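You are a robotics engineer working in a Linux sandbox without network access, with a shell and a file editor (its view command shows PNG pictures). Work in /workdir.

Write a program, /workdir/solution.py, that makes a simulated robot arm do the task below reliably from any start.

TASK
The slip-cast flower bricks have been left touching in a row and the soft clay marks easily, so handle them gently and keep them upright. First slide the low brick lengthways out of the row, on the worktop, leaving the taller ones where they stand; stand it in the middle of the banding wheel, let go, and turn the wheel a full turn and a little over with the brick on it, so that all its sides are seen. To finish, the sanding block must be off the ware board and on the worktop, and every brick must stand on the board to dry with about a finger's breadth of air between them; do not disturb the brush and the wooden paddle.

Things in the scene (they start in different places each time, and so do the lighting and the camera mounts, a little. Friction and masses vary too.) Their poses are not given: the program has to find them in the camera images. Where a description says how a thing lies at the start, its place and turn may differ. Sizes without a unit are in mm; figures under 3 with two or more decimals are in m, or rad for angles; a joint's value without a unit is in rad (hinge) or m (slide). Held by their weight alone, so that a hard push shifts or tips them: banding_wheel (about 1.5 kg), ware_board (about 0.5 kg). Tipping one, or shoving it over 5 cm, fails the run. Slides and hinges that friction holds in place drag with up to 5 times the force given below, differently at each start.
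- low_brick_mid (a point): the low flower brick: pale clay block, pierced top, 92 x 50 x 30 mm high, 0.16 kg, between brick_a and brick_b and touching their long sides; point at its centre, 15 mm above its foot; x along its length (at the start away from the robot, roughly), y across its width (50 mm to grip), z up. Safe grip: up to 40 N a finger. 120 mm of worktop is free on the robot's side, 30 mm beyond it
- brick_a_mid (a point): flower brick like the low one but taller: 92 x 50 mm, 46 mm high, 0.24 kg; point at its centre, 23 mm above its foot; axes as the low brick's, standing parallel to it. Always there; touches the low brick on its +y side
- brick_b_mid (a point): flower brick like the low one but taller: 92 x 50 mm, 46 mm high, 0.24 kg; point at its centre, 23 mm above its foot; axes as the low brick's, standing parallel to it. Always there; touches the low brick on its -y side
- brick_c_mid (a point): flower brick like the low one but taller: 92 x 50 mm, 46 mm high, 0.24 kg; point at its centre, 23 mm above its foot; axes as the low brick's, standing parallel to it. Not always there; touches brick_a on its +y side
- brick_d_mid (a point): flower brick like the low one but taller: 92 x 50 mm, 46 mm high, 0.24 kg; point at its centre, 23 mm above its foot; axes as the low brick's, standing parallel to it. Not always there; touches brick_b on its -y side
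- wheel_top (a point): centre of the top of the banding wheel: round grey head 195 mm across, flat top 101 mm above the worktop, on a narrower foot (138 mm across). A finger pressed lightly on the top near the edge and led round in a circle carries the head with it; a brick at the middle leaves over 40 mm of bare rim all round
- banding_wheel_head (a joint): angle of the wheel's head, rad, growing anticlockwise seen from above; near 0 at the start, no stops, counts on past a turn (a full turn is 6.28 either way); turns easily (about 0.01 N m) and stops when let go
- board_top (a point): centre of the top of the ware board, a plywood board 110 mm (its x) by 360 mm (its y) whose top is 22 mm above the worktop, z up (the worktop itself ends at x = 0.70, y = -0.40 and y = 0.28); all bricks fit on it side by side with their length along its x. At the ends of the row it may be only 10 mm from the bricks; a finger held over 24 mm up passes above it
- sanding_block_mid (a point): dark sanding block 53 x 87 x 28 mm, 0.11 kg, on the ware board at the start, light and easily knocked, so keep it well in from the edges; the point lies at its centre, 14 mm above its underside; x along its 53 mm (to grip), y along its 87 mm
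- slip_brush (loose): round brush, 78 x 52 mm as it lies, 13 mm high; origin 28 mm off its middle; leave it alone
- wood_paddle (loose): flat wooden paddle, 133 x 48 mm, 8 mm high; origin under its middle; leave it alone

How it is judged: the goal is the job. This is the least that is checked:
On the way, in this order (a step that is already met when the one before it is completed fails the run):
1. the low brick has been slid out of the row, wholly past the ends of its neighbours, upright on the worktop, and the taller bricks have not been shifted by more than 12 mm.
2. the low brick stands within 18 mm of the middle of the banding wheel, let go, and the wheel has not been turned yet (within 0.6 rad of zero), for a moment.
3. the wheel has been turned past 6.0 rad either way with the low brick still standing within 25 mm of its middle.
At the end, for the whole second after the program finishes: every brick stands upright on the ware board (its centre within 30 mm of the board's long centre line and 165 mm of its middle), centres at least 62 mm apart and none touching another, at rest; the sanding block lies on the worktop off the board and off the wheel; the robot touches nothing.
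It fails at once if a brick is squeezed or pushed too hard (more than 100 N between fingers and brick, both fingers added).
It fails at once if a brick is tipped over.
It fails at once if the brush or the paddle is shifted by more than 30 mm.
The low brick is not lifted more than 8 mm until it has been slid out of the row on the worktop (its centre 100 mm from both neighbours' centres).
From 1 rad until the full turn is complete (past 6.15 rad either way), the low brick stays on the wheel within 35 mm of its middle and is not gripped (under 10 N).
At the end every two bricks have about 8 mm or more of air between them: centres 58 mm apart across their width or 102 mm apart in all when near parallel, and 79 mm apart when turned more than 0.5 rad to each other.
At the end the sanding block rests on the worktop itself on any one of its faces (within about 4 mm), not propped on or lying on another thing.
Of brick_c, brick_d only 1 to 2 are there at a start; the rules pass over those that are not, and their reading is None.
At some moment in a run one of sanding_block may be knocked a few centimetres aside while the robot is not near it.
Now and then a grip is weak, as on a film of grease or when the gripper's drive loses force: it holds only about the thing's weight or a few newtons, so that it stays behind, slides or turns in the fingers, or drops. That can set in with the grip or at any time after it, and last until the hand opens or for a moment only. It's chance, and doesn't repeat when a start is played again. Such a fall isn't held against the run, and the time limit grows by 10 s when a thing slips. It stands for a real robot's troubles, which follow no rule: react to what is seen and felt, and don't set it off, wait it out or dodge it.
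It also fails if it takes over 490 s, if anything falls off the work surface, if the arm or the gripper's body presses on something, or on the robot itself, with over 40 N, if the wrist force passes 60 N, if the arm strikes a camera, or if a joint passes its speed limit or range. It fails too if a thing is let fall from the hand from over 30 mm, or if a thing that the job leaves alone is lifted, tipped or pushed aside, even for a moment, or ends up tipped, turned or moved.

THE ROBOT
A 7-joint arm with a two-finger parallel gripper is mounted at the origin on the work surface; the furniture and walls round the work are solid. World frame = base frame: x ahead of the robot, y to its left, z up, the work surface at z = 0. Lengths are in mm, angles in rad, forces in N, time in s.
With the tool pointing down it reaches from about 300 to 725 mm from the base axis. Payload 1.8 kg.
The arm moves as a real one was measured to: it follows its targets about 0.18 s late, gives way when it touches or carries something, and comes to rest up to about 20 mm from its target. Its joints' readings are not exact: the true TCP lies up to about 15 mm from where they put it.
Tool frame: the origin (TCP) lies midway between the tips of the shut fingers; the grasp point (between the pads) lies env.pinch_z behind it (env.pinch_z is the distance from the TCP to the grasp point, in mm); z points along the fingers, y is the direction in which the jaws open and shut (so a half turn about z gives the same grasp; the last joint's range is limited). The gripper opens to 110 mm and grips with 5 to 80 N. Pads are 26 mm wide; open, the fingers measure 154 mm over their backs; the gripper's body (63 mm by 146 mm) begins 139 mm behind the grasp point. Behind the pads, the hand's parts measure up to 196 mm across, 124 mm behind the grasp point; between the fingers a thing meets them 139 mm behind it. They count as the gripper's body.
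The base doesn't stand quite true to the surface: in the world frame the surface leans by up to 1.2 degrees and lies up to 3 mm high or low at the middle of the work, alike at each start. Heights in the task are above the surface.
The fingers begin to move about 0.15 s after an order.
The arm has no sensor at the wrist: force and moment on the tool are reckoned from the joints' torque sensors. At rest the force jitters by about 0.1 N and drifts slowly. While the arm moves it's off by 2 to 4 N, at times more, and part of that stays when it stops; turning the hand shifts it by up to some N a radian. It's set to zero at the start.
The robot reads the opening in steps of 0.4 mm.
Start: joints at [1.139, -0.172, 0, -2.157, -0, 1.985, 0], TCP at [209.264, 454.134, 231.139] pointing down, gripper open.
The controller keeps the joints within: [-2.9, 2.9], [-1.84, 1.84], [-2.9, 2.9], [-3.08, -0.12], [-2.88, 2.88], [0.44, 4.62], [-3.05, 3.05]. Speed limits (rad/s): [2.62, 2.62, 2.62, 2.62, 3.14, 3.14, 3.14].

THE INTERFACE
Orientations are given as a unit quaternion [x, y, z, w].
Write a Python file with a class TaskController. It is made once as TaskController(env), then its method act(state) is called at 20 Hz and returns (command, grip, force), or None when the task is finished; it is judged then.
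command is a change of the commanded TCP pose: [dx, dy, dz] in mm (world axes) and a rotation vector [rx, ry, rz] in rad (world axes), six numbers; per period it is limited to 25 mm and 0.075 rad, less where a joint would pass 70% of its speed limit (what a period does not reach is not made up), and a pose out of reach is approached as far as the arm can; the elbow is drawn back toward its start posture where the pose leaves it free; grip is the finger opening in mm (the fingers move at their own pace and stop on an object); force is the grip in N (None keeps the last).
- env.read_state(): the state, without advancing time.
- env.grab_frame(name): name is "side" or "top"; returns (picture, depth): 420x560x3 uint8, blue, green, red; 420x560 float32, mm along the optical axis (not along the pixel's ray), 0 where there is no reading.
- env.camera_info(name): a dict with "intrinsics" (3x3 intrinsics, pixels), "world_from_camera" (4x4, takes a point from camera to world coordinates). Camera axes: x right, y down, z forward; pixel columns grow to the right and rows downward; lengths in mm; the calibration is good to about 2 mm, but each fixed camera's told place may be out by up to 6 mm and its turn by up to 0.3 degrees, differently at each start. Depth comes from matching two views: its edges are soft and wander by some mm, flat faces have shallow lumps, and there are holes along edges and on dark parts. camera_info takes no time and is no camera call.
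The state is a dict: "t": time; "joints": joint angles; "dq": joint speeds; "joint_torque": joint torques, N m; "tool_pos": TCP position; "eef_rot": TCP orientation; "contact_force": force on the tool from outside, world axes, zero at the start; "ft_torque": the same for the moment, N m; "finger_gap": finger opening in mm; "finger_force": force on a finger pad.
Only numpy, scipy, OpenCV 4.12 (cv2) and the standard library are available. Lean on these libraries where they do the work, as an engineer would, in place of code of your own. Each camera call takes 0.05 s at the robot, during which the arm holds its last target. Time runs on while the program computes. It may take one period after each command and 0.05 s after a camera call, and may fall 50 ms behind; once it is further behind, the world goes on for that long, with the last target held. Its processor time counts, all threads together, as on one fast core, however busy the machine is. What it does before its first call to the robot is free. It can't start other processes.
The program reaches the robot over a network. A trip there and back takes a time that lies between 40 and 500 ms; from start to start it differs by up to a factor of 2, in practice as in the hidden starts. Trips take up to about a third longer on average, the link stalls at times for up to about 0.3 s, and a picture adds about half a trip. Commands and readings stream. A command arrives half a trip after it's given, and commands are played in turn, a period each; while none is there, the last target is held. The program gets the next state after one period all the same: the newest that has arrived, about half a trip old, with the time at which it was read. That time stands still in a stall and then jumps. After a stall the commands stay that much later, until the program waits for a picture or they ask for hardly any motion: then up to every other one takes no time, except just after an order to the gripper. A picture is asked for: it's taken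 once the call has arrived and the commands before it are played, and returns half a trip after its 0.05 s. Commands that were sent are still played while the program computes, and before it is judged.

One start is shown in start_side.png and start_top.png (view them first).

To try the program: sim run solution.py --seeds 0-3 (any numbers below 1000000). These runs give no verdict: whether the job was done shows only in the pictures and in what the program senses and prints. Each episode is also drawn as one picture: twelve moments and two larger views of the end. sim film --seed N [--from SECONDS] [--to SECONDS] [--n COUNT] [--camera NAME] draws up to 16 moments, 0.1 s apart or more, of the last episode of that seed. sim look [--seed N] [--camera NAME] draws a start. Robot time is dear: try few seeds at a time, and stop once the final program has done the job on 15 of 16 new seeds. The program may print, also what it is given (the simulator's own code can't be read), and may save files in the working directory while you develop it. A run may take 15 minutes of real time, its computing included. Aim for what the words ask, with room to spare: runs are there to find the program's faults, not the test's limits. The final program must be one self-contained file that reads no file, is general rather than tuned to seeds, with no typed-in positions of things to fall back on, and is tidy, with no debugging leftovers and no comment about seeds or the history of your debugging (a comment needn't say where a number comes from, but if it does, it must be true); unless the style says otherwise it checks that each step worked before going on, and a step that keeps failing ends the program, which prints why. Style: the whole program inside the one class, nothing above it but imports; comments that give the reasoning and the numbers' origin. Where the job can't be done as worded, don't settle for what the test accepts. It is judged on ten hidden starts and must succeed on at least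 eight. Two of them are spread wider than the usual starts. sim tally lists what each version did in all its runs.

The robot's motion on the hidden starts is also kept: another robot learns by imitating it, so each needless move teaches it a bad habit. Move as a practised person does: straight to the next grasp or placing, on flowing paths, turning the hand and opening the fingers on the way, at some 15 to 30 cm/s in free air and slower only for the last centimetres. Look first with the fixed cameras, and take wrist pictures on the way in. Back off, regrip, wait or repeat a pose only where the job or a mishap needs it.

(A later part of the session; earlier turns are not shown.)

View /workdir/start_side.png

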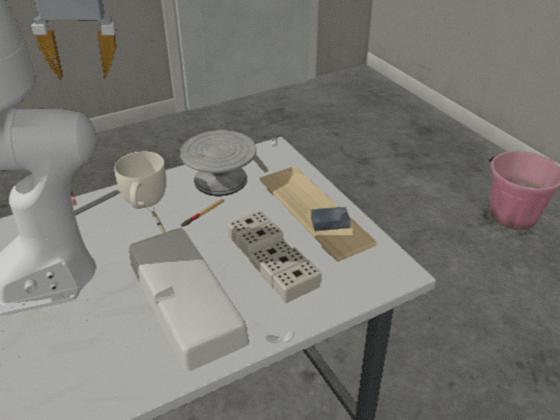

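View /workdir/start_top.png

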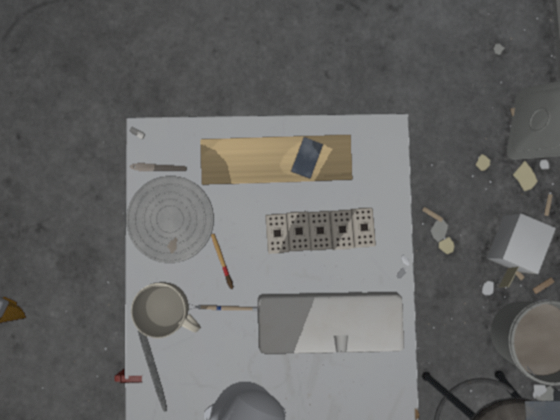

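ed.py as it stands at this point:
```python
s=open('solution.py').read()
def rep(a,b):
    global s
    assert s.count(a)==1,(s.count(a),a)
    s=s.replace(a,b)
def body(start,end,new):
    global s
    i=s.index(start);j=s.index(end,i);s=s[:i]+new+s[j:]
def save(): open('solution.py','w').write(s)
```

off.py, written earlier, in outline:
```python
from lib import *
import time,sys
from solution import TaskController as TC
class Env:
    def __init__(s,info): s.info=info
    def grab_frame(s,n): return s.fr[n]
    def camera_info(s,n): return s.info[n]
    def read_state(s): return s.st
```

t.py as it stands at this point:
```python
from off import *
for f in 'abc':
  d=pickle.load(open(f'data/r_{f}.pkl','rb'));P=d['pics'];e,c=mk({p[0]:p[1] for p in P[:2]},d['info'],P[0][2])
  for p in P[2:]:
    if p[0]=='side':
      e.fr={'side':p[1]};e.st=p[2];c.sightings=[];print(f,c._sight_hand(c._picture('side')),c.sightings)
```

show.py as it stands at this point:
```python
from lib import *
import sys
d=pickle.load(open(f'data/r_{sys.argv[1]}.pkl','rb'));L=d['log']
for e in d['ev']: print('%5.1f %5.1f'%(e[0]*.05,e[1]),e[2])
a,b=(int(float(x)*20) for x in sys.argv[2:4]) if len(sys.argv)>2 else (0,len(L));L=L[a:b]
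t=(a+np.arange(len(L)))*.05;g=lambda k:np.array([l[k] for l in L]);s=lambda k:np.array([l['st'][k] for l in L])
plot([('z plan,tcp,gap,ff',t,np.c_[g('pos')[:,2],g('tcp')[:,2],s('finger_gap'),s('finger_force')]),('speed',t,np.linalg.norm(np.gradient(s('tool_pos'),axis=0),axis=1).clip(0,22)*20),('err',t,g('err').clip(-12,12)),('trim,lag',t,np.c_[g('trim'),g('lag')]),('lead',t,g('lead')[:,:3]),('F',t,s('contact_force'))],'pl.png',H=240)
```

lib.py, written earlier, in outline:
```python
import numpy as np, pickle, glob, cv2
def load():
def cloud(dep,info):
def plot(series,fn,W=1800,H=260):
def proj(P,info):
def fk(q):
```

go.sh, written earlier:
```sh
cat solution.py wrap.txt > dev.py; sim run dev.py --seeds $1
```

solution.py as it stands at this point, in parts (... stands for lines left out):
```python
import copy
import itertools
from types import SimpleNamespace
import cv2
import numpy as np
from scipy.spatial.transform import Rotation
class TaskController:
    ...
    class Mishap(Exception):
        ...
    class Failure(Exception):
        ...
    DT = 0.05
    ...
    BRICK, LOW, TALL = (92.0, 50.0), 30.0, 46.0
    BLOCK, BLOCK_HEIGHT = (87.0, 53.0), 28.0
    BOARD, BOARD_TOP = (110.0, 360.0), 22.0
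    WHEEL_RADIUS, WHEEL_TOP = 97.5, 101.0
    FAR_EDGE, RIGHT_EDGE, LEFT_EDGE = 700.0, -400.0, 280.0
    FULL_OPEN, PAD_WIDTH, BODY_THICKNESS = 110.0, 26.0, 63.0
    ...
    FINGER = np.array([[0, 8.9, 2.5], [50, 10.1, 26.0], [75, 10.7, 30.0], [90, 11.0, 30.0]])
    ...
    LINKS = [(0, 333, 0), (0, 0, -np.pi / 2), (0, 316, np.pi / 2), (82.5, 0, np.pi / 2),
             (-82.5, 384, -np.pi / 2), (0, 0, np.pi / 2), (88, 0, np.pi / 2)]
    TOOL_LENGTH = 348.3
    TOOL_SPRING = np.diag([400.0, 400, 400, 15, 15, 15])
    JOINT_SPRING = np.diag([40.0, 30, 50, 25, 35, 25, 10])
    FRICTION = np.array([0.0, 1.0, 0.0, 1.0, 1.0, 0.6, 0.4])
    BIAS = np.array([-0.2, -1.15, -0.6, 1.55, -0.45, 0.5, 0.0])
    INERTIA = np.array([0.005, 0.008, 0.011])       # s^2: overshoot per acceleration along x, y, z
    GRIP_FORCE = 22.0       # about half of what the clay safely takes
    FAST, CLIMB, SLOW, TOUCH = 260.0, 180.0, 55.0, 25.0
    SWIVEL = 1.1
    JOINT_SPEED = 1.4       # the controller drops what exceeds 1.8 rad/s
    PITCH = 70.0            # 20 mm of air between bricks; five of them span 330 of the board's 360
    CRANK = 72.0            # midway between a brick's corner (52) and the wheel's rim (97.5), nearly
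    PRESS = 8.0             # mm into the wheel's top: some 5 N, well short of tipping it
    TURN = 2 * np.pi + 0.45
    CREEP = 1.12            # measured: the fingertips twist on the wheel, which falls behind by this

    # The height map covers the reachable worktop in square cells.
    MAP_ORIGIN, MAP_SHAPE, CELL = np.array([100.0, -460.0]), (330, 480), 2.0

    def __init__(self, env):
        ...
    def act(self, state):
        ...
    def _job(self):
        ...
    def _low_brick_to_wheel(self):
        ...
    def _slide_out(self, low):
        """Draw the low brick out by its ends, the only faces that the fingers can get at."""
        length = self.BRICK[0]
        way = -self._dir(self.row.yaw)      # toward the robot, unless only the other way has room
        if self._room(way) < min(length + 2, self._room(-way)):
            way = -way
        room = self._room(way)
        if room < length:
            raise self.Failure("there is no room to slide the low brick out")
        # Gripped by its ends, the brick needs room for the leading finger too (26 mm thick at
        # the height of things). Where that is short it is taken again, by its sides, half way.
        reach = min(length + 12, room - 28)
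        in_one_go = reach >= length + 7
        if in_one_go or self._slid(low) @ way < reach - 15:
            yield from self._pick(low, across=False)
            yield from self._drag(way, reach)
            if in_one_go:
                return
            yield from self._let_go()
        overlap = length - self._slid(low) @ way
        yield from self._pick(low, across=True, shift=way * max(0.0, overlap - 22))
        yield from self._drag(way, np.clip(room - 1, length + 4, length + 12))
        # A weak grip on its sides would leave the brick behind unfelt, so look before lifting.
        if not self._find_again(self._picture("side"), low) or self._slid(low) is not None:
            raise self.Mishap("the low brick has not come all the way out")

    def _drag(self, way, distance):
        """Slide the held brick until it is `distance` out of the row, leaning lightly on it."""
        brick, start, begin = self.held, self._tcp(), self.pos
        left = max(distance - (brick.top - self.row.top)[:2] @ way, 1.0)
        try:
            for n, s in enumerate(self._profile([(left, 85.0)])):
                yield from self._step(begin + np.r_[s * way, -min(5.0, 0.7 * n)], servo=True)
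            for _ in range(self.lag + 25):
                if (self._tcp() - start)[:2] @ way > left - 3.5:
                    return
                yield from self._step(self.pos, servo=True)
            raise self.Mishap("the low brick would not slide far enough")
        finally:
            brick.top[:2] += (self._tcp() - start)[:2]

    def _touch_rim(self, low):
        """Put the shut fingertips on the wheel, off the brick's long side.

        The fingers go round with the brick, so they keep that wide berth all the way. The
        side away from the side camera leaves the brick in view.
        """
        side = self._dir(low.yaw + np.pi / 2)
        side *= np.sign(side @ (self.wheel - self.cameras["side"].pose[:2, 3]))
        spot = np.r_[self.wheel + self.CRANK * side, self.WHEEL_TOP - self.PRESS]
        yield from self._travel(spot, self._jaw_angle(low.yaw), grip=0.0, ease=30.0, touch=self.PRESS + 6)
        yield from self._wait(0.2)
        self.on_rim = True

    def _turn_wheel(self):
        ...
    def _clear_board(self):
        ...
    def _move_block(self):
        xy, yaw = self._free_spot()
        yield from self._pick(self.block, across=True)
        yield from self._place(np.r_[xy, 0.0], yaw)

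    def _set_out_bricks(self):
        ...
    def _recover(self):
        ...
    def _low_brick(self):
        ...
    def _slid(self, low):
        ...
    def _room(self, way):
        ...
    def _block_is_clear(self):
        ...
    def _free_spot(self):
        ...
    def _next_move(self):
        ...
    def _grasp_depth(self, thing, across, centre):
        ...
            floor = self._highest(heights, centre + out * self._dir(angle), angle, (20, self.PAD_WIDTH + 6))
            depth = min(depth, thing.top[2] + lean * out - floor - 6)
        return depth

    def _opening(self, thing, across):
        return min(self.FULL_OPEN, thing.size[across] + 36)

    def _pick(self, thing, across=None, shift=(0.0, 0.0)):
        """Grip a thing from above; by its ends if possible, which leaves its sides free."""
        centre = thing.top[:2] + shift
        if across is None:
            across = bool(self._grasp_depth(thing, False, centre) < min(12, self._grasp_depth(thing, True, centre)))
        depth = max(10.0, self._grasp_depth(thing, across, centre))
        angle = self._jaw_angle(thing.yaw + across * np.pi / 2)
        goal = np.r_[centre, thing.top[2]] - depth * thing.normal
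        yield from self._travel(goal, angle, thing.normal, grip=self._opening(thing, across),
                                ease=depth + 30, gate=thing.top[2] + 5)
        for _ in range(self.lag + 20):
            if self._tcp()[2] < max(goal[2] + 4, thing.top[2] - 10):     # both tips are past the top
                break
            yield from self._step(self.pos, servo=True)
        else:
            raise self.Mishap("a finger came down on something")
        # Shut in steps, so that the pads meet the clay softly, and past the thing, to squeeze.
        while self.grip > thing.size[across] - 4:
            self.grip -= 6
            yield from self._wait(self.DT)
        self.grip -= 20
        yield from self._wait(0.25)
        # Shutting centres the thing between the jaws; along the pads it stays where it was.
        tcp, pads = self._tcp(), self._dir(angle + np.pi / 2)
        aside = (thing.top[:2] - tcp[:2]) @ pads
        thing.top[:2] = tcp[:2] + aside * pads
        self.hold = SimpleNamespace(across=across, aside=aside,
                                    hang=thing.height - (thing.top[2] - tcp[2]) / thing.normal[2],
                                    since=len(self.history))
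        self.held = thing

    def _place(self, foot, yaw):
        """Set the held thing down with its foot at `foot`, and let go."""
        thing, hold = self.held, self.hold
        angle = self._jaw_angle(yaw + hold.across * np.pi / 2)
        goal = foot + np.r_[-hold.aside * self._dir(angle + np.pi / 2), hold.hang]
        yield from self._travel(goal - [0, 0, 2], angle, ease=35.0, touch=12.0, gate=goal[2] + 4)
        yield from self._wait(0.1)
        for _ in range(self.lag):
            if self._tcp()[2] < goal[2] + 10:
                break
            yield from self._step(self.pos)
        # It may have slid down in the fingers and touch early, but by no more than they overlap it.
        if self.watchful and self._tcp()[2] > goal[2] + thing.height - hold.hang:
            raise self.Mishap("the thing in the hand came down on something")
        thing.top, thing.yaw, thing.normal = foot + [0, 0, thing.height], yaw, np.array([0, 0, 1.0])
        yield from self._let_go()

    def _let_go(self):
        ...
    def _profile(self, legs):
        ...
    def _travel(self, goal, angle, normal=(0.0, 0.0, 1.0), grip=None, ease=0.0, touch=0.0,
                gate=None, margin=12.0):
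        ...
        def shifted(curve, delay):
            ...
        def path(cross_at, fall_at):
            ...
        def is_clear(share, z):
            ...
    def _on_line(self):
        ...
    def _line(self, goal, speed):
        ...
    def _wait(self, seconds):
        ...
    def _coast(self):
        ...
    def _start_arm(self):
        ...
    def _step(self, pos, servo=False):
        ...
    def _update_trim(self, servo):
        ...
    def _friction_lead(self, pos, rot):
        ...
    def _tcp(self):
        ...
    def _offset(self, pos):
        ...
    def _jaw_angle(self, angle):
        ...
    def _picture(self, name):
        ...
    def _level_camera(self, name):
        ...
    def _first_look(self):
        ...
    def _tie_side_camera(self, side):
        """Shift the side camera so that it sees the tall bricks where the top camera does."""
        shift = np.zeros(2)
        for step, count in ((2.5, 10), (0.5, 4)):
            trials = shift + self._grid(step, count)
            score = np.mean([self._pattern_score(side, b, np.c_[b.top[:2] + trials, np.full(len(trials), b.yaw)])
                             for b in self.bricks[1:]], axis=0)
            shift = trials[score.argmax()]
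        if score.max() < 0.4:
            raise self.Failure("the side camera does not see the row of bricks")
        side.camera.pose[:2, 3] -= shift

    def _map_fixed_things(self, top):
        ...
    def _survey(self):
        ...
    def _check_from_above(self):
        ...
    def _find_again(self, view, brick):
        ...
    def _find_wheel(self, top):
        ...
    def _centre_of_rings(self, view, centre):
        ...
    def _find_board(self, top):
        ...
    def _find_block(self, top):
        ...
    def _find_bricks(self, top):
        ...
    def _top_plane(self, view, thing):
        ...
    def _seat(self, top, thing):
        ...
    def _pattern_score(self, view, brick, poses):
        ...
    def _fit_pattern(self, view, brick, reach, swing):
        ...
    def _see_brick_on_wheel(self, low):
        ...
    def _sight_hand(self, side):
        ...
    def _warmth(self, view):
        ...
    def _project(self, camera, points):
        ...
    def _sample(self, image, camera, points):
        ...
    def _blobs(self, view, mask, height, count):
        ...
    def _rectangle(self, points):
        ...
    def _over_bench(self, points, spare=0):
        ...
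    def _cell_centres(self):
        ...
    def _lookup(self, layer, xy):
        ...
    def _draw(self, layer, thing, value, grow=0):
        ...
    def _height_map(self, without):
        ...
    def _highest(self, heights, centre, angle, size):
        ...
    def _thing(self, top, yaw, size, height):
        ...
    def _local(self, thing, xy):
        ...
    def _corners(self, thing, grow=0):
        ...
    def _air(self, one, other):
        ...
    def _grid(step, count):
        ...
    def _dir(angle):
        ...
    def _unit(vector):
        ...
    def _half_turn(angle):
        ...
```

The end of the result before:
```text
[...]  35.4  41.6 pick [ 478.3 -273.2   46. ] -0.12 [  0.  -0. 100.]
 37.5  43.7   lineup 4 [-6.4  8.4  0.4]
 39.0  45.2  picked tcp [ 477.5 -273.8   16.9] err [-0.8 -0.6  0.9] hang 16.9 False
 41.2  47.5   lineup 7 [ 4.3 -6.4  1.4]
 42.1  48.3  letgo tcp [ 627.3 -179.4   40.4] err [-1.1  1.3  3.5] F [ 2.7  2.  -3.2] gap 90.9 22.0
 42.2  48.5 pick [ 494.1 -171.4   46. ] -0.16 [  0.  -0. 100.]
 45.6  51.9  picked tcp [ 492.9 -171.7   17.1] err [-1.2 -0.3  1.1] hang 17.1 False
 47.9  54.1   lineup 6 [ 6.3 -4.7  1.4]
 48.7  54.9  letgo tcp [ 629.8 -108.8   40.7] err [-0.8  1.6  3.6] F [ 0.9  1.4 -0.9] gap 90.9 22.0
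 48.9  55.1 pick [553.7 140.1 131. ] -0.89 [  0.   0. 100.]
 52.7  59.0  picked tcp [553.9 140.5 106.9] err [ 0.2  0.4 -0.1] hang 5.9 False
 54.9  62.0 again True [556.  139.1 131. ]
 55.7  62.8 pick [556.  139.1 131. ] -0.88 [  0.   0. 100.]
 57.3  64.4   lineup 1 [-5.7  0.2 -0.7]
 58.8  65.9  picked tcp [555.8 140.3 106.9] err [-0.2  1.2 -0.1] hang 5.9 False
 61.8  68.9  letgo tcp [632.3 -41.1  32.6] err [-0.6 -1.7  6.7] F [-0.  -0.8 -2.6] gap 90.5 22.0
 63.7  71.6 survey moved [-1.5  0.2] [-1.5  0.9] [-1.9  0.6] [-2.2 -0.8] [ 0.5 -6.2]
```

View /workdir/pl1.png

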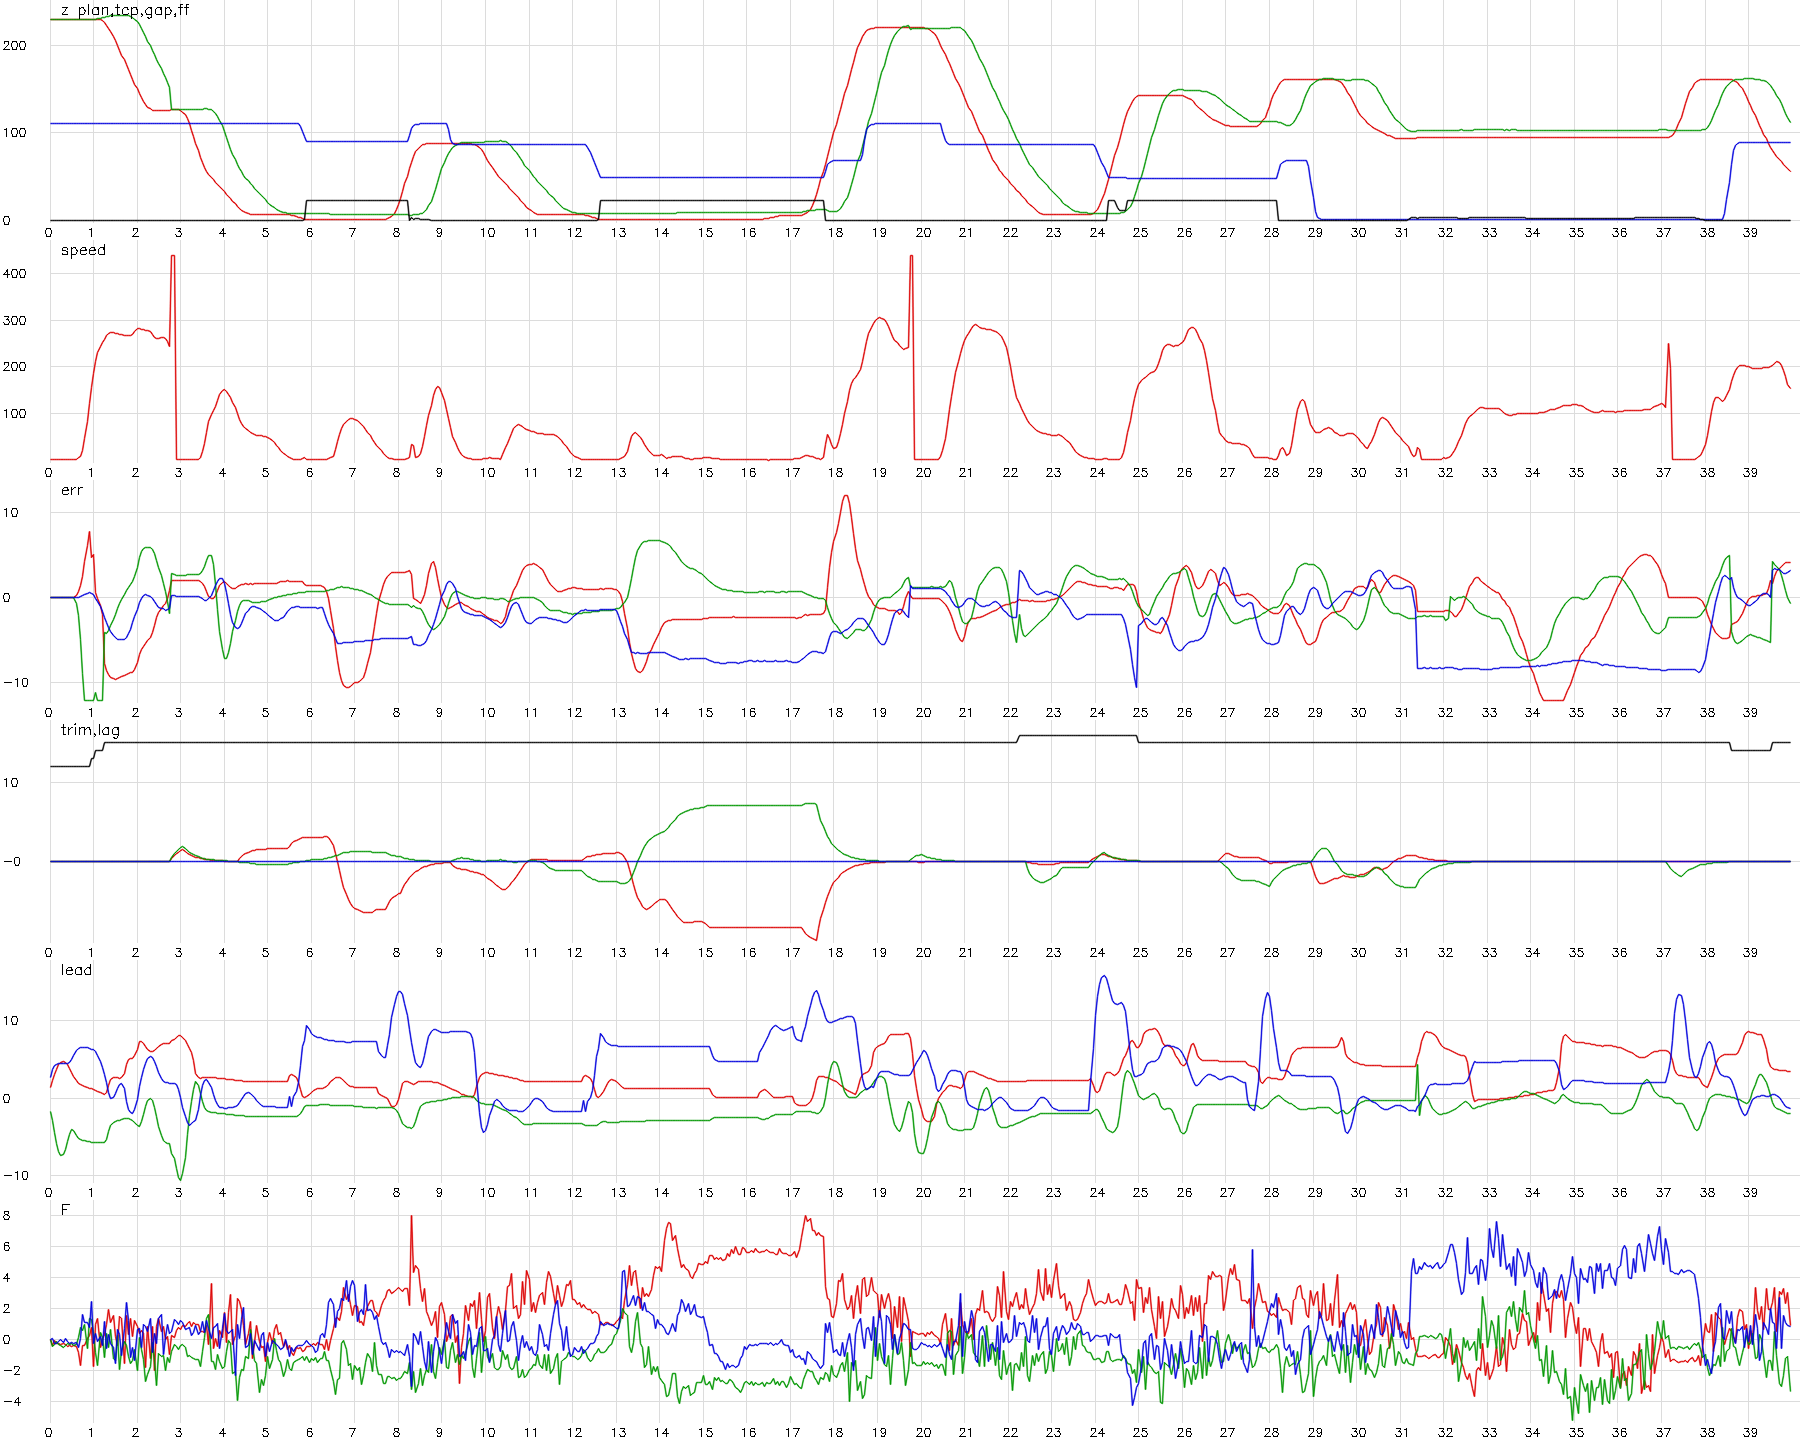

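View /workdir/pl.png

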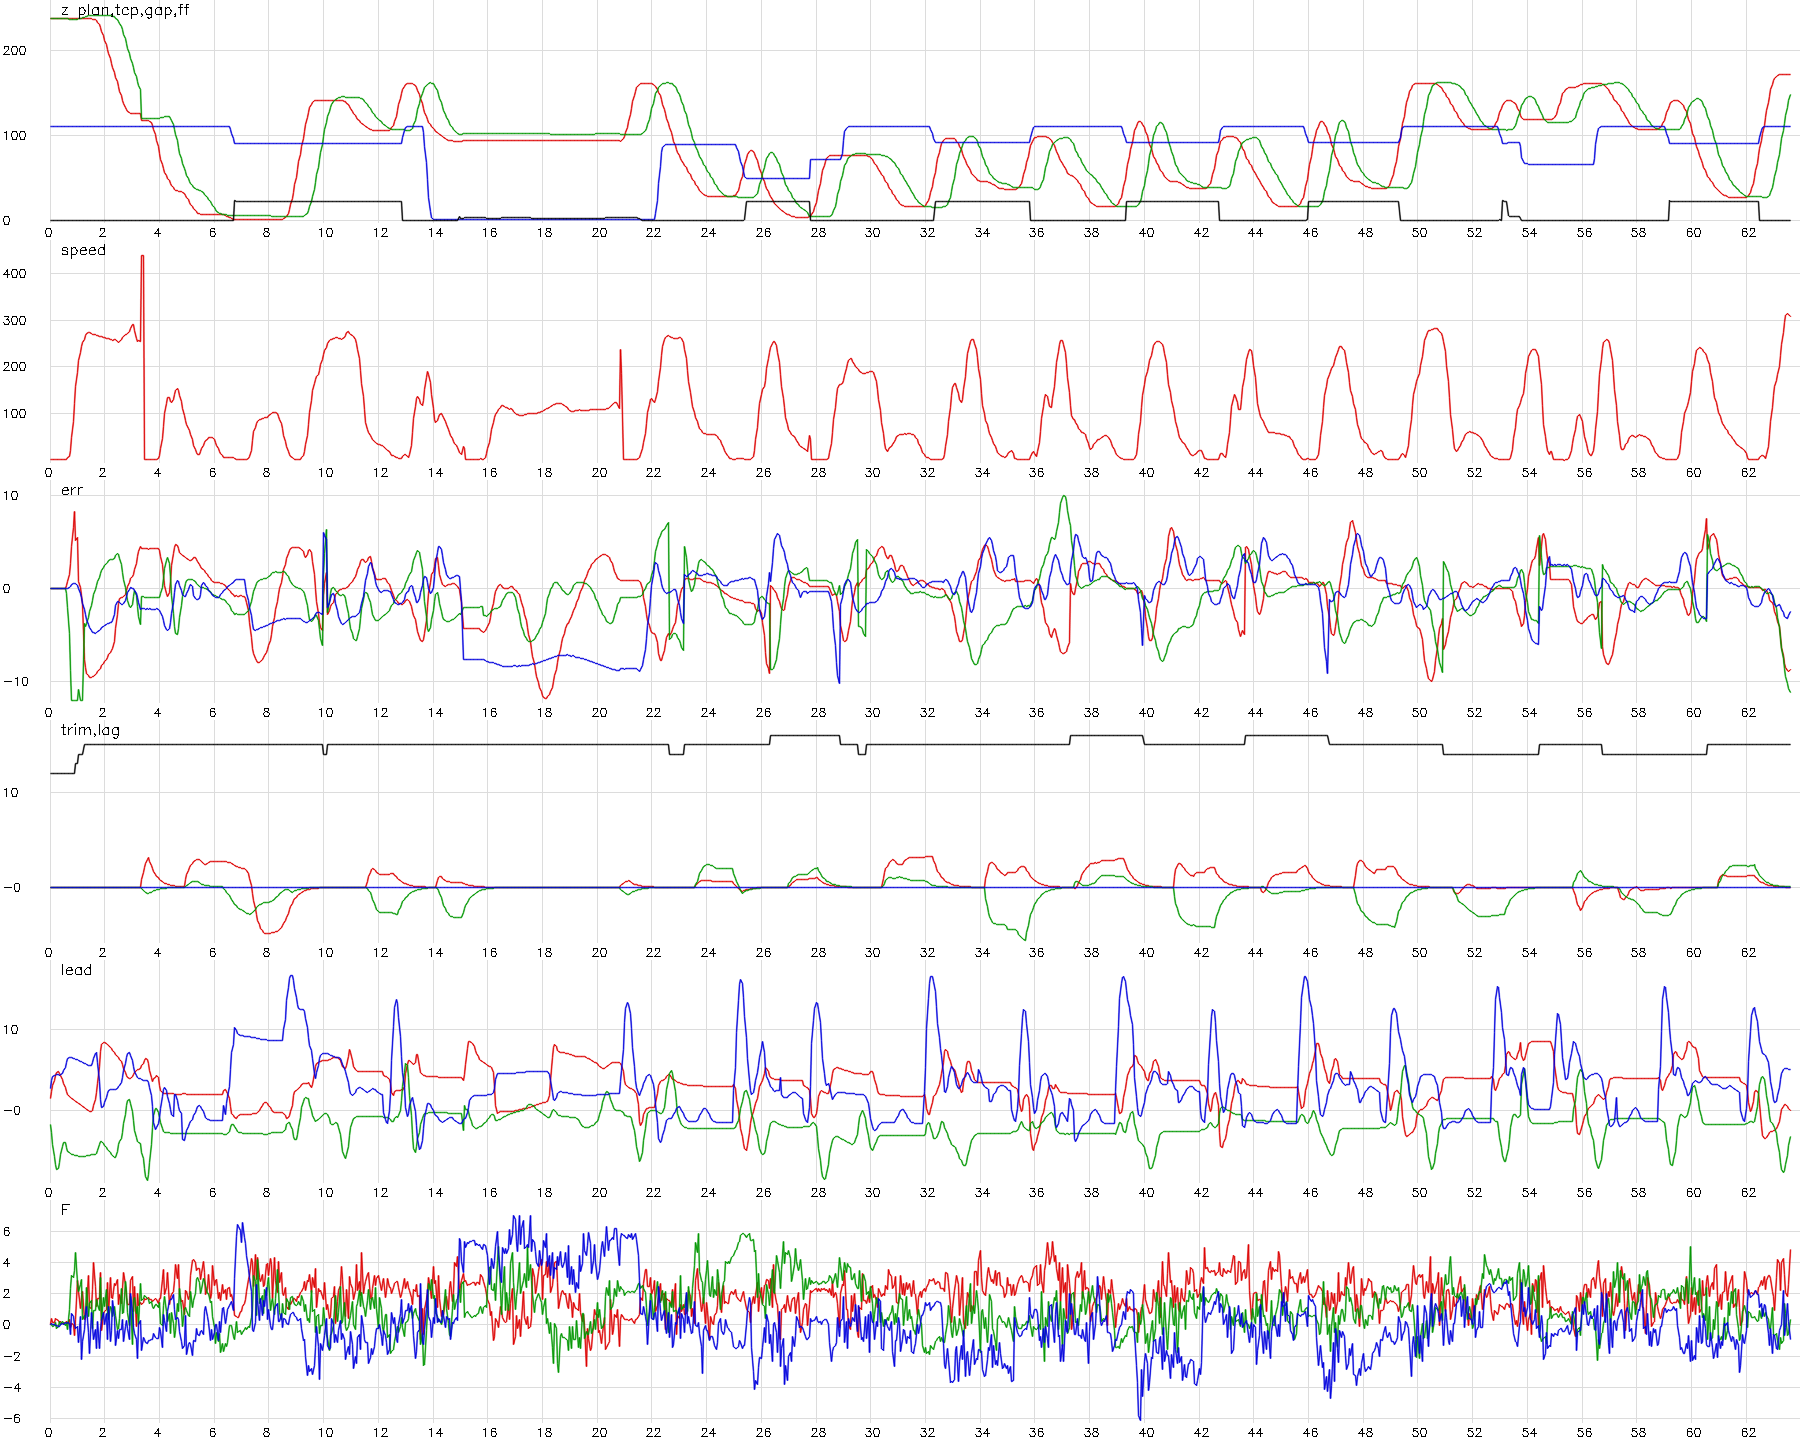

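```bash
cd /workdir; python3 - <<'E'
from ed import *
body("        # Gripped by its ends, the brick needs room","    def _touch_rim",'''        # Gripped by its ends, the brick needs room for the leading finger too (26 mm thick at
        # the height of things). Where that is short it is taken again, by its sides, half way.
        if room - 28 >= length + 7:
            yield from self._pick(low, across=False)
            if not (yield from self._drag(way, min(length + 12, room - 28))):
                raise self.Mishap("the low brick would not slide far enough")
            return
        part_way = room - 42        # the finger must also open
        if self._slid(low) @ way < part_way - 15:
            yield from self._pick(low, across=False)
            yield from self._drag(way, part_way)
            yield from self._let_go()
        overlap = length - self._slid(low) @ way
        yield from self._pick(low, across=True, shift=way * max(0.0, overlap - 22))
        yield from self._drag(way, np.clip(room - 2, length + 4, length + 12))
        # A weak grip on its sides would leave the brick behind unfelt, so look before lifting.
        if not self._find_again(self._picture("side"), low) or self._slid(low) is not None:
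            raise self.Mishap("the low brick has not come all the way out")

    def _drag(self, way, distance):
        """Slide the held brick `distance` out of the row, leaning lightly on it; tells if it got there."""
        brick, begin, start, home = self.held, self.pos, self._tcp(), self.held.top.copy()
        left = max(distance - (home - self.row.top)[:2] @ way, 1.0)
        run = self._profile([(left, 85.0)])
        self.trim[:] = 0        # what stuck joints had soaked up would shove the neighbours
        for n in range(len(run) + self.lag + 10):
            yield from self._step(begin + np.r_[run[min(n, len(run) - 1)] * way, -min(5.0, 0.7 * n)], servo=True)
            brick.top[:2] = home[:2] + (self._tcp() - start)[:2]
            short = left - (brick.top - home)[:2] @ way
            if n >= len(run) and short < 3.5:
                brick.top[:2] += max(short, 0) * way        # the reading is late; the arm is finishing
                return True
        return False

''')
rep("2 * np.pi + 0.45","2 * np.pi + 0.35")
rep("goal - [0, 0, 2], angle, ease=35.0, touch=12.0","goal - [0, 0, 5], angle, ease=36.0, touch=14.0")
rep('''        # Shutting centres''','''        # Shutting centres''')
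rep('''        side.camera.pose[:2, 3] -= shift
''','''        pose = side.camera.pose
        pose[:2, 3] -= shift
        # Then swing it about the row until it also sees the wheel in the right direction.
        view = self._unit(self.wheel - pose[:2, 3])
        miss = (self._centre_of_rings(side, self.wheel) - self.wheel) @ [-view[1], view[0]]
        swing = Rotation.from_rotvec([0, 0, -miss / max((self.wheel - self.row.top[:2]) @ view, 200)])
        pose[:3, :3] = swing.as_matrix() @ pose[:3, :3]
        pose[:3, 3] = self.row.top + swing.apply(pose[:3, 3] - self.row.top)
''')
rep('''    def _pick(self, thing, across=None, shift=(0.0, 0.0)):
        """Grip a thing from above; by its ends if possible, which leaves its sides free."""
        centre = thing.top[:2] + shift
        if across is None:
            across = bool(self._grasp_depth(thing, False, centre) < min(12, self._grasp_depth(thing, True, centre)))
''','''    def _pick(self, thing, across=None, shift=(0.0, 0.0)):
        """Grip a thing from above, `across` it or by its ends.

        Left to choose, a brick is taken by its ends, which leaves its sides free for close
        setting, and the block across, unless something is in the fingers' way.
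        """
        centre = thing.top[:2] + shift
        if across is None:
            across = thing is self.block
            if self._grasp_depth(thing, across, centre) < min(12, self._grasp_depth(thing, not across, centre)):
                across = not across
''')
rep("yield from self._pick(self.block, across=True)","yield from self._pick(self.block)")
save()
s=open('wrap.txt').read()
s=s.replace("yield from super()._drag(w,d); s.say(' dragged',d,s._slid(s.held),s._local(s.row,s.held.top[:2]))","r=yield from super()._drag(w,d); s.say(' dragged',r,d,s._local(s.row,s.held.top[:2])); return r")
open('wrap.txt','w').write(s)
E
cat > t.py <<'E'
from off import *
for d in load():
    e,c=mk({n:d[n][0] for n in('top','side')},{n:d[n+'_info'] for n in('top','side')},d['st']);print(c._centre_of_rings(c._picture('side'),c.wheel)-c.wheel)
E
python3 t.py; sh go.sh 1-3; sh go.sh 5-7
```

```text
[-0.5 -1. ]
[-1.5 -2.5]
[-3. -6.]
[-2.5 -5. ]
[0. 0.]
[-2.  -3.5]
[-1.5 -2.5]
[-2.5 -5. ]
seed 1: ran (63.7 s, 0.78 s of it while the program computed)
  peaks (forces smoothed over 0.04 s; joint_speed as a share of its limit): {'wrist_N': 6.9, 'joint_speed': 0.46}
  printed:
    Done at 62 s: wheel turned 6.84 rad, 4 bricks on the board
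    data/r_38354.pkl pitch [72.8 70.4 69.6] along [-4.5 -4.7 -4.4 -4.4] z [68. 68. 68. 52.] yaw [ 0.   0.  -1.2 -0.6] block [328.7 -79.9  28. ]
seed 2: ran (83.12 s, 1.32 s of it while the program computed)
  peaks (forces smoothed over 0.04 s; joint_speed as a share of its limit): {'wrist_N': 6.6, 'joint_speed': 0.45}
  printed:
    69 s: not everything is where it should be
    Done at 81 s: wheel turned 6.89 rad, 5 bricks on the board
    data/r_36928.pkl pitch [68.8 70.  71.1 69.6] along [-1.2 -2.  -2.7 -2.1 -2.1] z [68. 68. 68. 68. 52.] yaw [ 1.2  0.6  0.6 -0.6 -0.6] block [497.4 -60.8  28. ]
seed 3: ran (73.69 s, 0.96 s of it while the program computed)
  peaks (forces smoothed over 0.04 s; joint_speed as a share of its limit): {'wrist_N': 6.33, 'joint_speed': 0.4}
  printed:
    Done at 72 s: wheel turned 6.83 rad, 5 bricks on the board
    data/r_38462.pkl pitch [69.6 70.9 68.9 70. ] along [-2.6 -3.  -4.1 -4.1 -4.6] z [68. 68. 68. 68. 52.] yaw [1.9 0.6 0.6 0.  0. ] block [ 321.2 -173.3   28. ]
seed 1 drawn, picture: /workdir/pics/film_18_1.png
seed 2 drawn, picture: /workdir/pics/film_18_2.png
seed 3 drawn, picture: /workdir/pics/film_18_3.png
3 run
seed 5: ran (104.75 s, 1.38 s of it while the program computed)
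  peaks (forces smoothed over 0.04 s; joint_speed as a share of its limit): {'wrist_N': 6.04, 'joint_speed': 0.42}
  printed:
    17 s: the low brick has not come all the way out
    29 s: the low brick has not come all the way out
    Done at 103 s: wheel turned 6.93 rad, 5 bricks on the board
    data/r_35966.pkl pitch [71.6 67.1 69.1 69.5] along [-2.5 -1.1 -3.7 -3.9 -2.7] z [68. 68. 68. 68. 52.] yaw [ 0.6  0.6  0.  -1.2 -0.6] block [ 483.6 -293.9   28. ]
seed 6: ran (65.27 s, 0.71 s of it while the program computed)
  peaks (forces smoothed over 0.04 s; joint_speed as a share of its limit): {'wrist_N': 6.53, 'joint_speed': 0.44}
  printed:
    Done at 64 s: wheel turned 6.71 rad, 4 bricks on the board
    data/r_36742.pkl pitch [73.8 70.5 68.7] along [-1.  -0.5 -1.3 -1.8] z [68. 68. 68. 52.] yaw [-0.6  0.6  0.  -0.6] block [366.2 -85.8  28. ]
seed 7: ran (82.18 s, 0.83 s of it while the program computed)
  peaks (forces smoothed over 0.04 s; joint_speed as a share of its limit): {'wrist_N': 7.03, 'joint_speed': 0.47}
  printed:
    62 s: the thing has slipped out of the fingers
    Done at 80 s: wheel turned 6.59 rad, 5 bricks on the board
    data/r_38492.pkl pitch [68.5 71.5 71.7 67.6] along [-1.1 -2.2 -2.6 -2.2 -2.2] z [68. 68. 68. 68. 52.] yaw [1.2 1.2 0.  0.6 0. ] block [357.9 -45.1  28. ]
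seed 5 drawn, picture: /workdir/pics/film_21_5.png
seed 6 drawn, picture: /workdir/pics/film_21_6.png
seed 7 drawn, picture: /workdir/pics/film_21_7.png
3 run
```

```bash
cd /workdir; python3 show.py 35966 | head -24;python3 show.py 36928 | tail -8; python3 show.py 38492 | tail -16; python3 show.py 38354 | grep -E "surv|onw|sight"; python3 show.py 38462 | grep -E "surv|onw|sight"; python3 - <<'E'
from lib import *
a=pickle.load(open('data/r_35966.pkl','rb'))['pics'];b=pickle.load(open('data/r_36928.pkl','rb'))['pics']
print([p[0] for p in a],[p[0] for p in b])
f=lambda im:cv2.resize(im,(840,630),interpolation=cv2.INTER_CUBIC)
cv2.imwrite('m.png',np.vstack([np.hstack([f(a[3][1][0][150:300,130:330]),f(a[4][1][0][100:340,110:430])]),np.hstack([f(b[-2][1][0][80:320,100:420]),f(b[-3][1][0][80:320,100:420])])]))
E
```

View /workdir/m.png

```text
  2.8   5.2 sight True (array([399.6, -48.4, 124.9]), array([-3.6,  8.8,  2.4])) [396.  -39.6 127.3]
  2.8   5.2 pick [417.5 -87.7  30. ] -0.07 [ -0.  -0. 100.]
  5.5   7.9  picked tcp [415.6 -88.    7.5] err [-1.9 -0.3  1.5] hang 7.5 False
  7.4   9.8  dragged True 56.0 [-56.    1.4]
  7.4   9.8  letgo tcp [364.6 -82.8   3.9] err [1.1 0.9 2.9] F [ 2.9 -0.8  0.5] gap 90.5 22.0
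  7.6  10.0 pick [361.8 -82.1  30. ] -0.07 [ -0.  -0. 100.]
 12.1  14.4  picked tcp [347.3 -79.5   7.6] err [-0.4  1.6  1.6] hang 7.6 True
 13.6  16.0  dragged True 96.0 [-96.   -3.4]
 13.6  16.8 again False [321.5 -83.9  30. ]
 15.5  18.7  letgo tcp [305.6 -81.    4. ] err [-2.3 -2.9 -1.6] F [ 2.6 -1.5 -0.6] gap 48.8 5.6
 18.2  22.2 SURVEY (array([355. , -88.3,  30. ]), np.float64(-0.06), 30.0, np.float64(1.0)) (array([ 412. , -140.9,   46. ]), np.float64(-0.03), 46.0, np.float64(1.0)) (array([425.2,  12.1,  46. ]), np.float64(-0.07), 46.0, np.float64(1.0)) (array([ 411. , -190.8,   46. ]), np.float64(-0.03), 46.0, np.float64(1.0)) (array([420.9, -37.8,  46. ]), np.float64(-0.08), 46.0, np.float64(1.0)) (array([ 675.7, -122.5,   50. ]), np.float64(-0.1), 28.0, np.float64(1.0))
 18.2  22.2 pick [355.  -88.3  30. ] -0.06 [ -0.   0. 100.]
 22.3  26.5  picked tcp [346.  -90.6   7.7] err [-1.3 -2.9  1.7] hang 7.7 True
 24.5  28.7  dragged True 96.0 [-96.   -2.8]
 24.5  29.5 again False [321.6 -83.4  30. ]
 26.4  31.4  letgo tcp [314.1 -83.7   7.5] err [0.4 1.5 1.8] F [ 2.8 -0.8  1.3] gap 48.8 21.5
 29.1  35.0 SURVEY (array([319.7, -87.3,  30. ]), np.float64(0.0), 30.0, np.float64(1.0)) (array([ 412.6, -143.5,   46. ]), np.float64(0.01), 46.0, np.float64(1.0)) (array([ 411.9, -193.3,   46. ]), np.float64(0.01), 46.0, np.float64(1.0)) (array([425.2,  12.2,  46. ]), np.float64(-0.07), 46.0, np.float64(1.0)) (array([421. , -37.7,  46. ]), np.float64(-0.08), 46.0, np.float64(1.0)) (array([ 675.3, -122.6,   50. ]), np.float64(-0.12), 28.0, np.float64(1.0))
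 29.1  35.0 pick [319.7 -87.3  30. ] 0.0 [  0.   0. 100.]
 33.2  39.3  picked tcp [318.2 -90.3   8. ] err [-1.4 -2.9  2. ] hang 8.0 True
 36.9  43.0  letgo tcp [556.1 149.4 112.4] err [-0.3  2.5  8.4] F [ 3.4 -1.7 -2.2] gap 48.4 22.0
 40.8  47.7 sight True (array([559.5, 221.2, 101.6]), array([-6. ,  5.6,  3.6])) [557.1 218.2 102.8]
 40.8  47.7 onwheel [-0.9 -2.6] -0.03
 46.5  54.3 sight True (array([623.3, 180.2, 103.2]), array([-3.5, 10.5,  2. ])) [624.8 183.1 102.2]
 46.5  54.3 onwheel [-2.1  0. ] -0.68
 59.1  63.7  picked tcp [526.6 164.5 107.1] err [-0.2  0.9  0.1] hang 6.1 False
 62.2  66.8  letgo tcp [645.  -13.1  28.9] err [ 0.1 -0.7  5.8] F [-0.6 -0.1  1.4] gap 90.5 22.0
 64.1  69.3 survey moved [-2.1  3.4] [-2.2  3.6] [-1.1  3.8] [-2.6  2.6] [-1.9  2.4] [0. 0.]
 66.5  72.3 SURVEY (array([642.8,  -9.9,  52. ]), np.float64(-0.03), 30.0, np.float64(1.0)) (array([ 638.8, -150.5,   68. ]), np.float64(-0.02), 46.0, np.float64(1.0)) (array([640.9, -79.5,  68. ]), np.float64(-0.03), 46.0, np.float64(1.0)) (array([ 636.8, -289.3,   68. ]), np.float64(-0.01), 46.0, np.float64(1.0)) (array([ 637.7, -220.5,   68. ]), np.float64(-0.02), 46.0, np.float64(1.0)) (array([538.4, -55.9,  28. ]), np.float64(-0.03), 28.0, np.float64(1.0))
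 66.5  72.3 pick [538.4 -55.9  28. ] -0.03 [  0.   0. 100.]
 70.5  76.6  picked tcp [538.8 -55.7   6.1] err [0.4 0.2 0.1] hang 6.1 True
 72.8  78.9  letgo tcp [497.5 -57.    7.4] err [-2.8 -1.   6.4] F [-0.8 -1.   2.4] gap 48.0 22.0
 74.7  81.4 survey moved [0. 0.] [0. 0.] [0.2 0. ] [0. 0.] [0. 0.] [-2.6 -4.8]
 43.6  49.7 pick [ 480.1 -145.9   46. ] -0.09 [ -0.  -0. 100.]
 47.3  53.4  picked tcp [ 479.5 -143.5   17.3] err [-0.6  2.4  1.3] hang 17.3 False
 49.8  55.9   lineup 10 [ 2.8 -4.7 -2.4]
 50.7  56.8  letgo tcp [ 627.1 -121.4   40.7] err [-0.9  2.3  6.4] F [-1.2  1.3 -1.9] gap 90.5 22.0
 50.9  57.0 pick [483.  -95.7  46. ] -0.09 [  0.   0. 100.]
 54.5  60.6  picked tcp [481.8 -96.1  17.4] err [-1.1 -0.4  1.4] hang 17.4 False
 56.9  63.8 again True [476.8 -95.2  46. ]
 57.5  64.5 pick [476.8 -95.2  46. ] -0.11 [  0.   0. 100.]
 60.6  67.6  picked tcp [475.9 -96.7  17.1] err [-0.9 -1.4  1.1] hang 17.1 False
 62.8  69.8   lineup 5 [ 7.5 -2.5  1.8]
 63.7  70.7  letgo tcp [626.8 -55.   39.8] err [-0.3  2.6  5.7] F [0.3 1.7 0. ] gap 90.5 22.0
 63.9  70.9 pick [461.6 139.6 131. ] -0.41 [  0.   0. 100.]
 67.7  74.7  picked tcp [461.2 141.6 107.7] err [-0.4  2.   0.7] hang 6.7 False
 70.0  76.9   lineup 1 [5.3 2.1 4.5]
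 70.9  77.8  letgo tcp [626.1  14.   29.6] err [-0.1 -1.7  5.9] F [-0.9 -1.3 -1.5] gap 90.5 22.0
 72.7  80.5 survey moved [-2.2  3.8] [-2.2  6.2] [-1.1  4.5] [-2.2  3. ] [-2.6  4.5] [ 1.9 -7.1]
  3.4   5.5 sight True (array([ 463.4, -173.4,  127.3]), array([-2.8, 18.6, -9.6])) [ 460.6 -154.9  117.7]
 14.5  17.2 sight True (array([480.9, 193.3,  97.9]), array([ -5.8,  18.9, -11.9])) [478.  193.6  95.6]
 14.5  17.2 onwheel [-6.8 -2.1] 0.04
 20.2  23.8 sight True (array([547.3, 160. ,  96.1]), array([ -7.1,  15.1, -10.1])) [546.4 157.7  97.2]
 20.2  23.8 onwheel [-7.1  2.2] -0.53
 20.2  24.6 survey moved [0. 0.] [0. 0.] [-1.5 -6. ] [0.2 0. ] [-0.2  0.1]
 27.8  33.0 survey moved [-0.2 -0.4] [0. 0.] [0. 0.] [-0.2  0. ] [0. 0.]
 56.1  62.0 survey moved [-4.3  4.3] [-4.3  4.7] [-4.5  1.5] [-4.7  4.3] [-25.3 -45.9]
  3.3   5.8 sight True (array([ 478.4, -159.8,  127. ]), array([-0.4,  8.1, -5.9])) [ 478.  -151.7  121.1]
 14.6  17.9 sight True (array([526.4, 187.6,  99.2]), array([-2.6,  7. , -7.6])) [524.3 186.5  97.6]
 14.6  17.9 onwheel [-6.4 -1.9] -0.04
 20.2  24.5 sight True (array([588.5, 143.8,  97.7]), array([-1.5,  8.6, -8.7])) [589.1 144.7  97. ]
 20.2  24.5 onwheel [-6.4  0.4] -0.59
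 20.2  25.4 survey moved [0. 0.] [0. 0.] [0. 0.] [-2.2 -3.8] [-0.4 -3.2] [-0.1  0. ]
 28.6  34.7 survey moved [0.9 0.8] [0. 0.] [0. 0.] [0. 0.] [0. 0.] [0. 0.]
 65.0  72.0 survey moved [-4.5  4.3] [-3.9  5.4] [-3.9  4.3] [-2.8  4.5] [-2.4  4.9] [-46.8 -13.3]
['top', 'side', 'side', 'side', 'top', 'side', 'top', 'side', 'side', 'top', 'top', 'top'] ['top', 'side', 'side', 'side', 'side', 'top', 'top', 'top', 'top', 'top']
```

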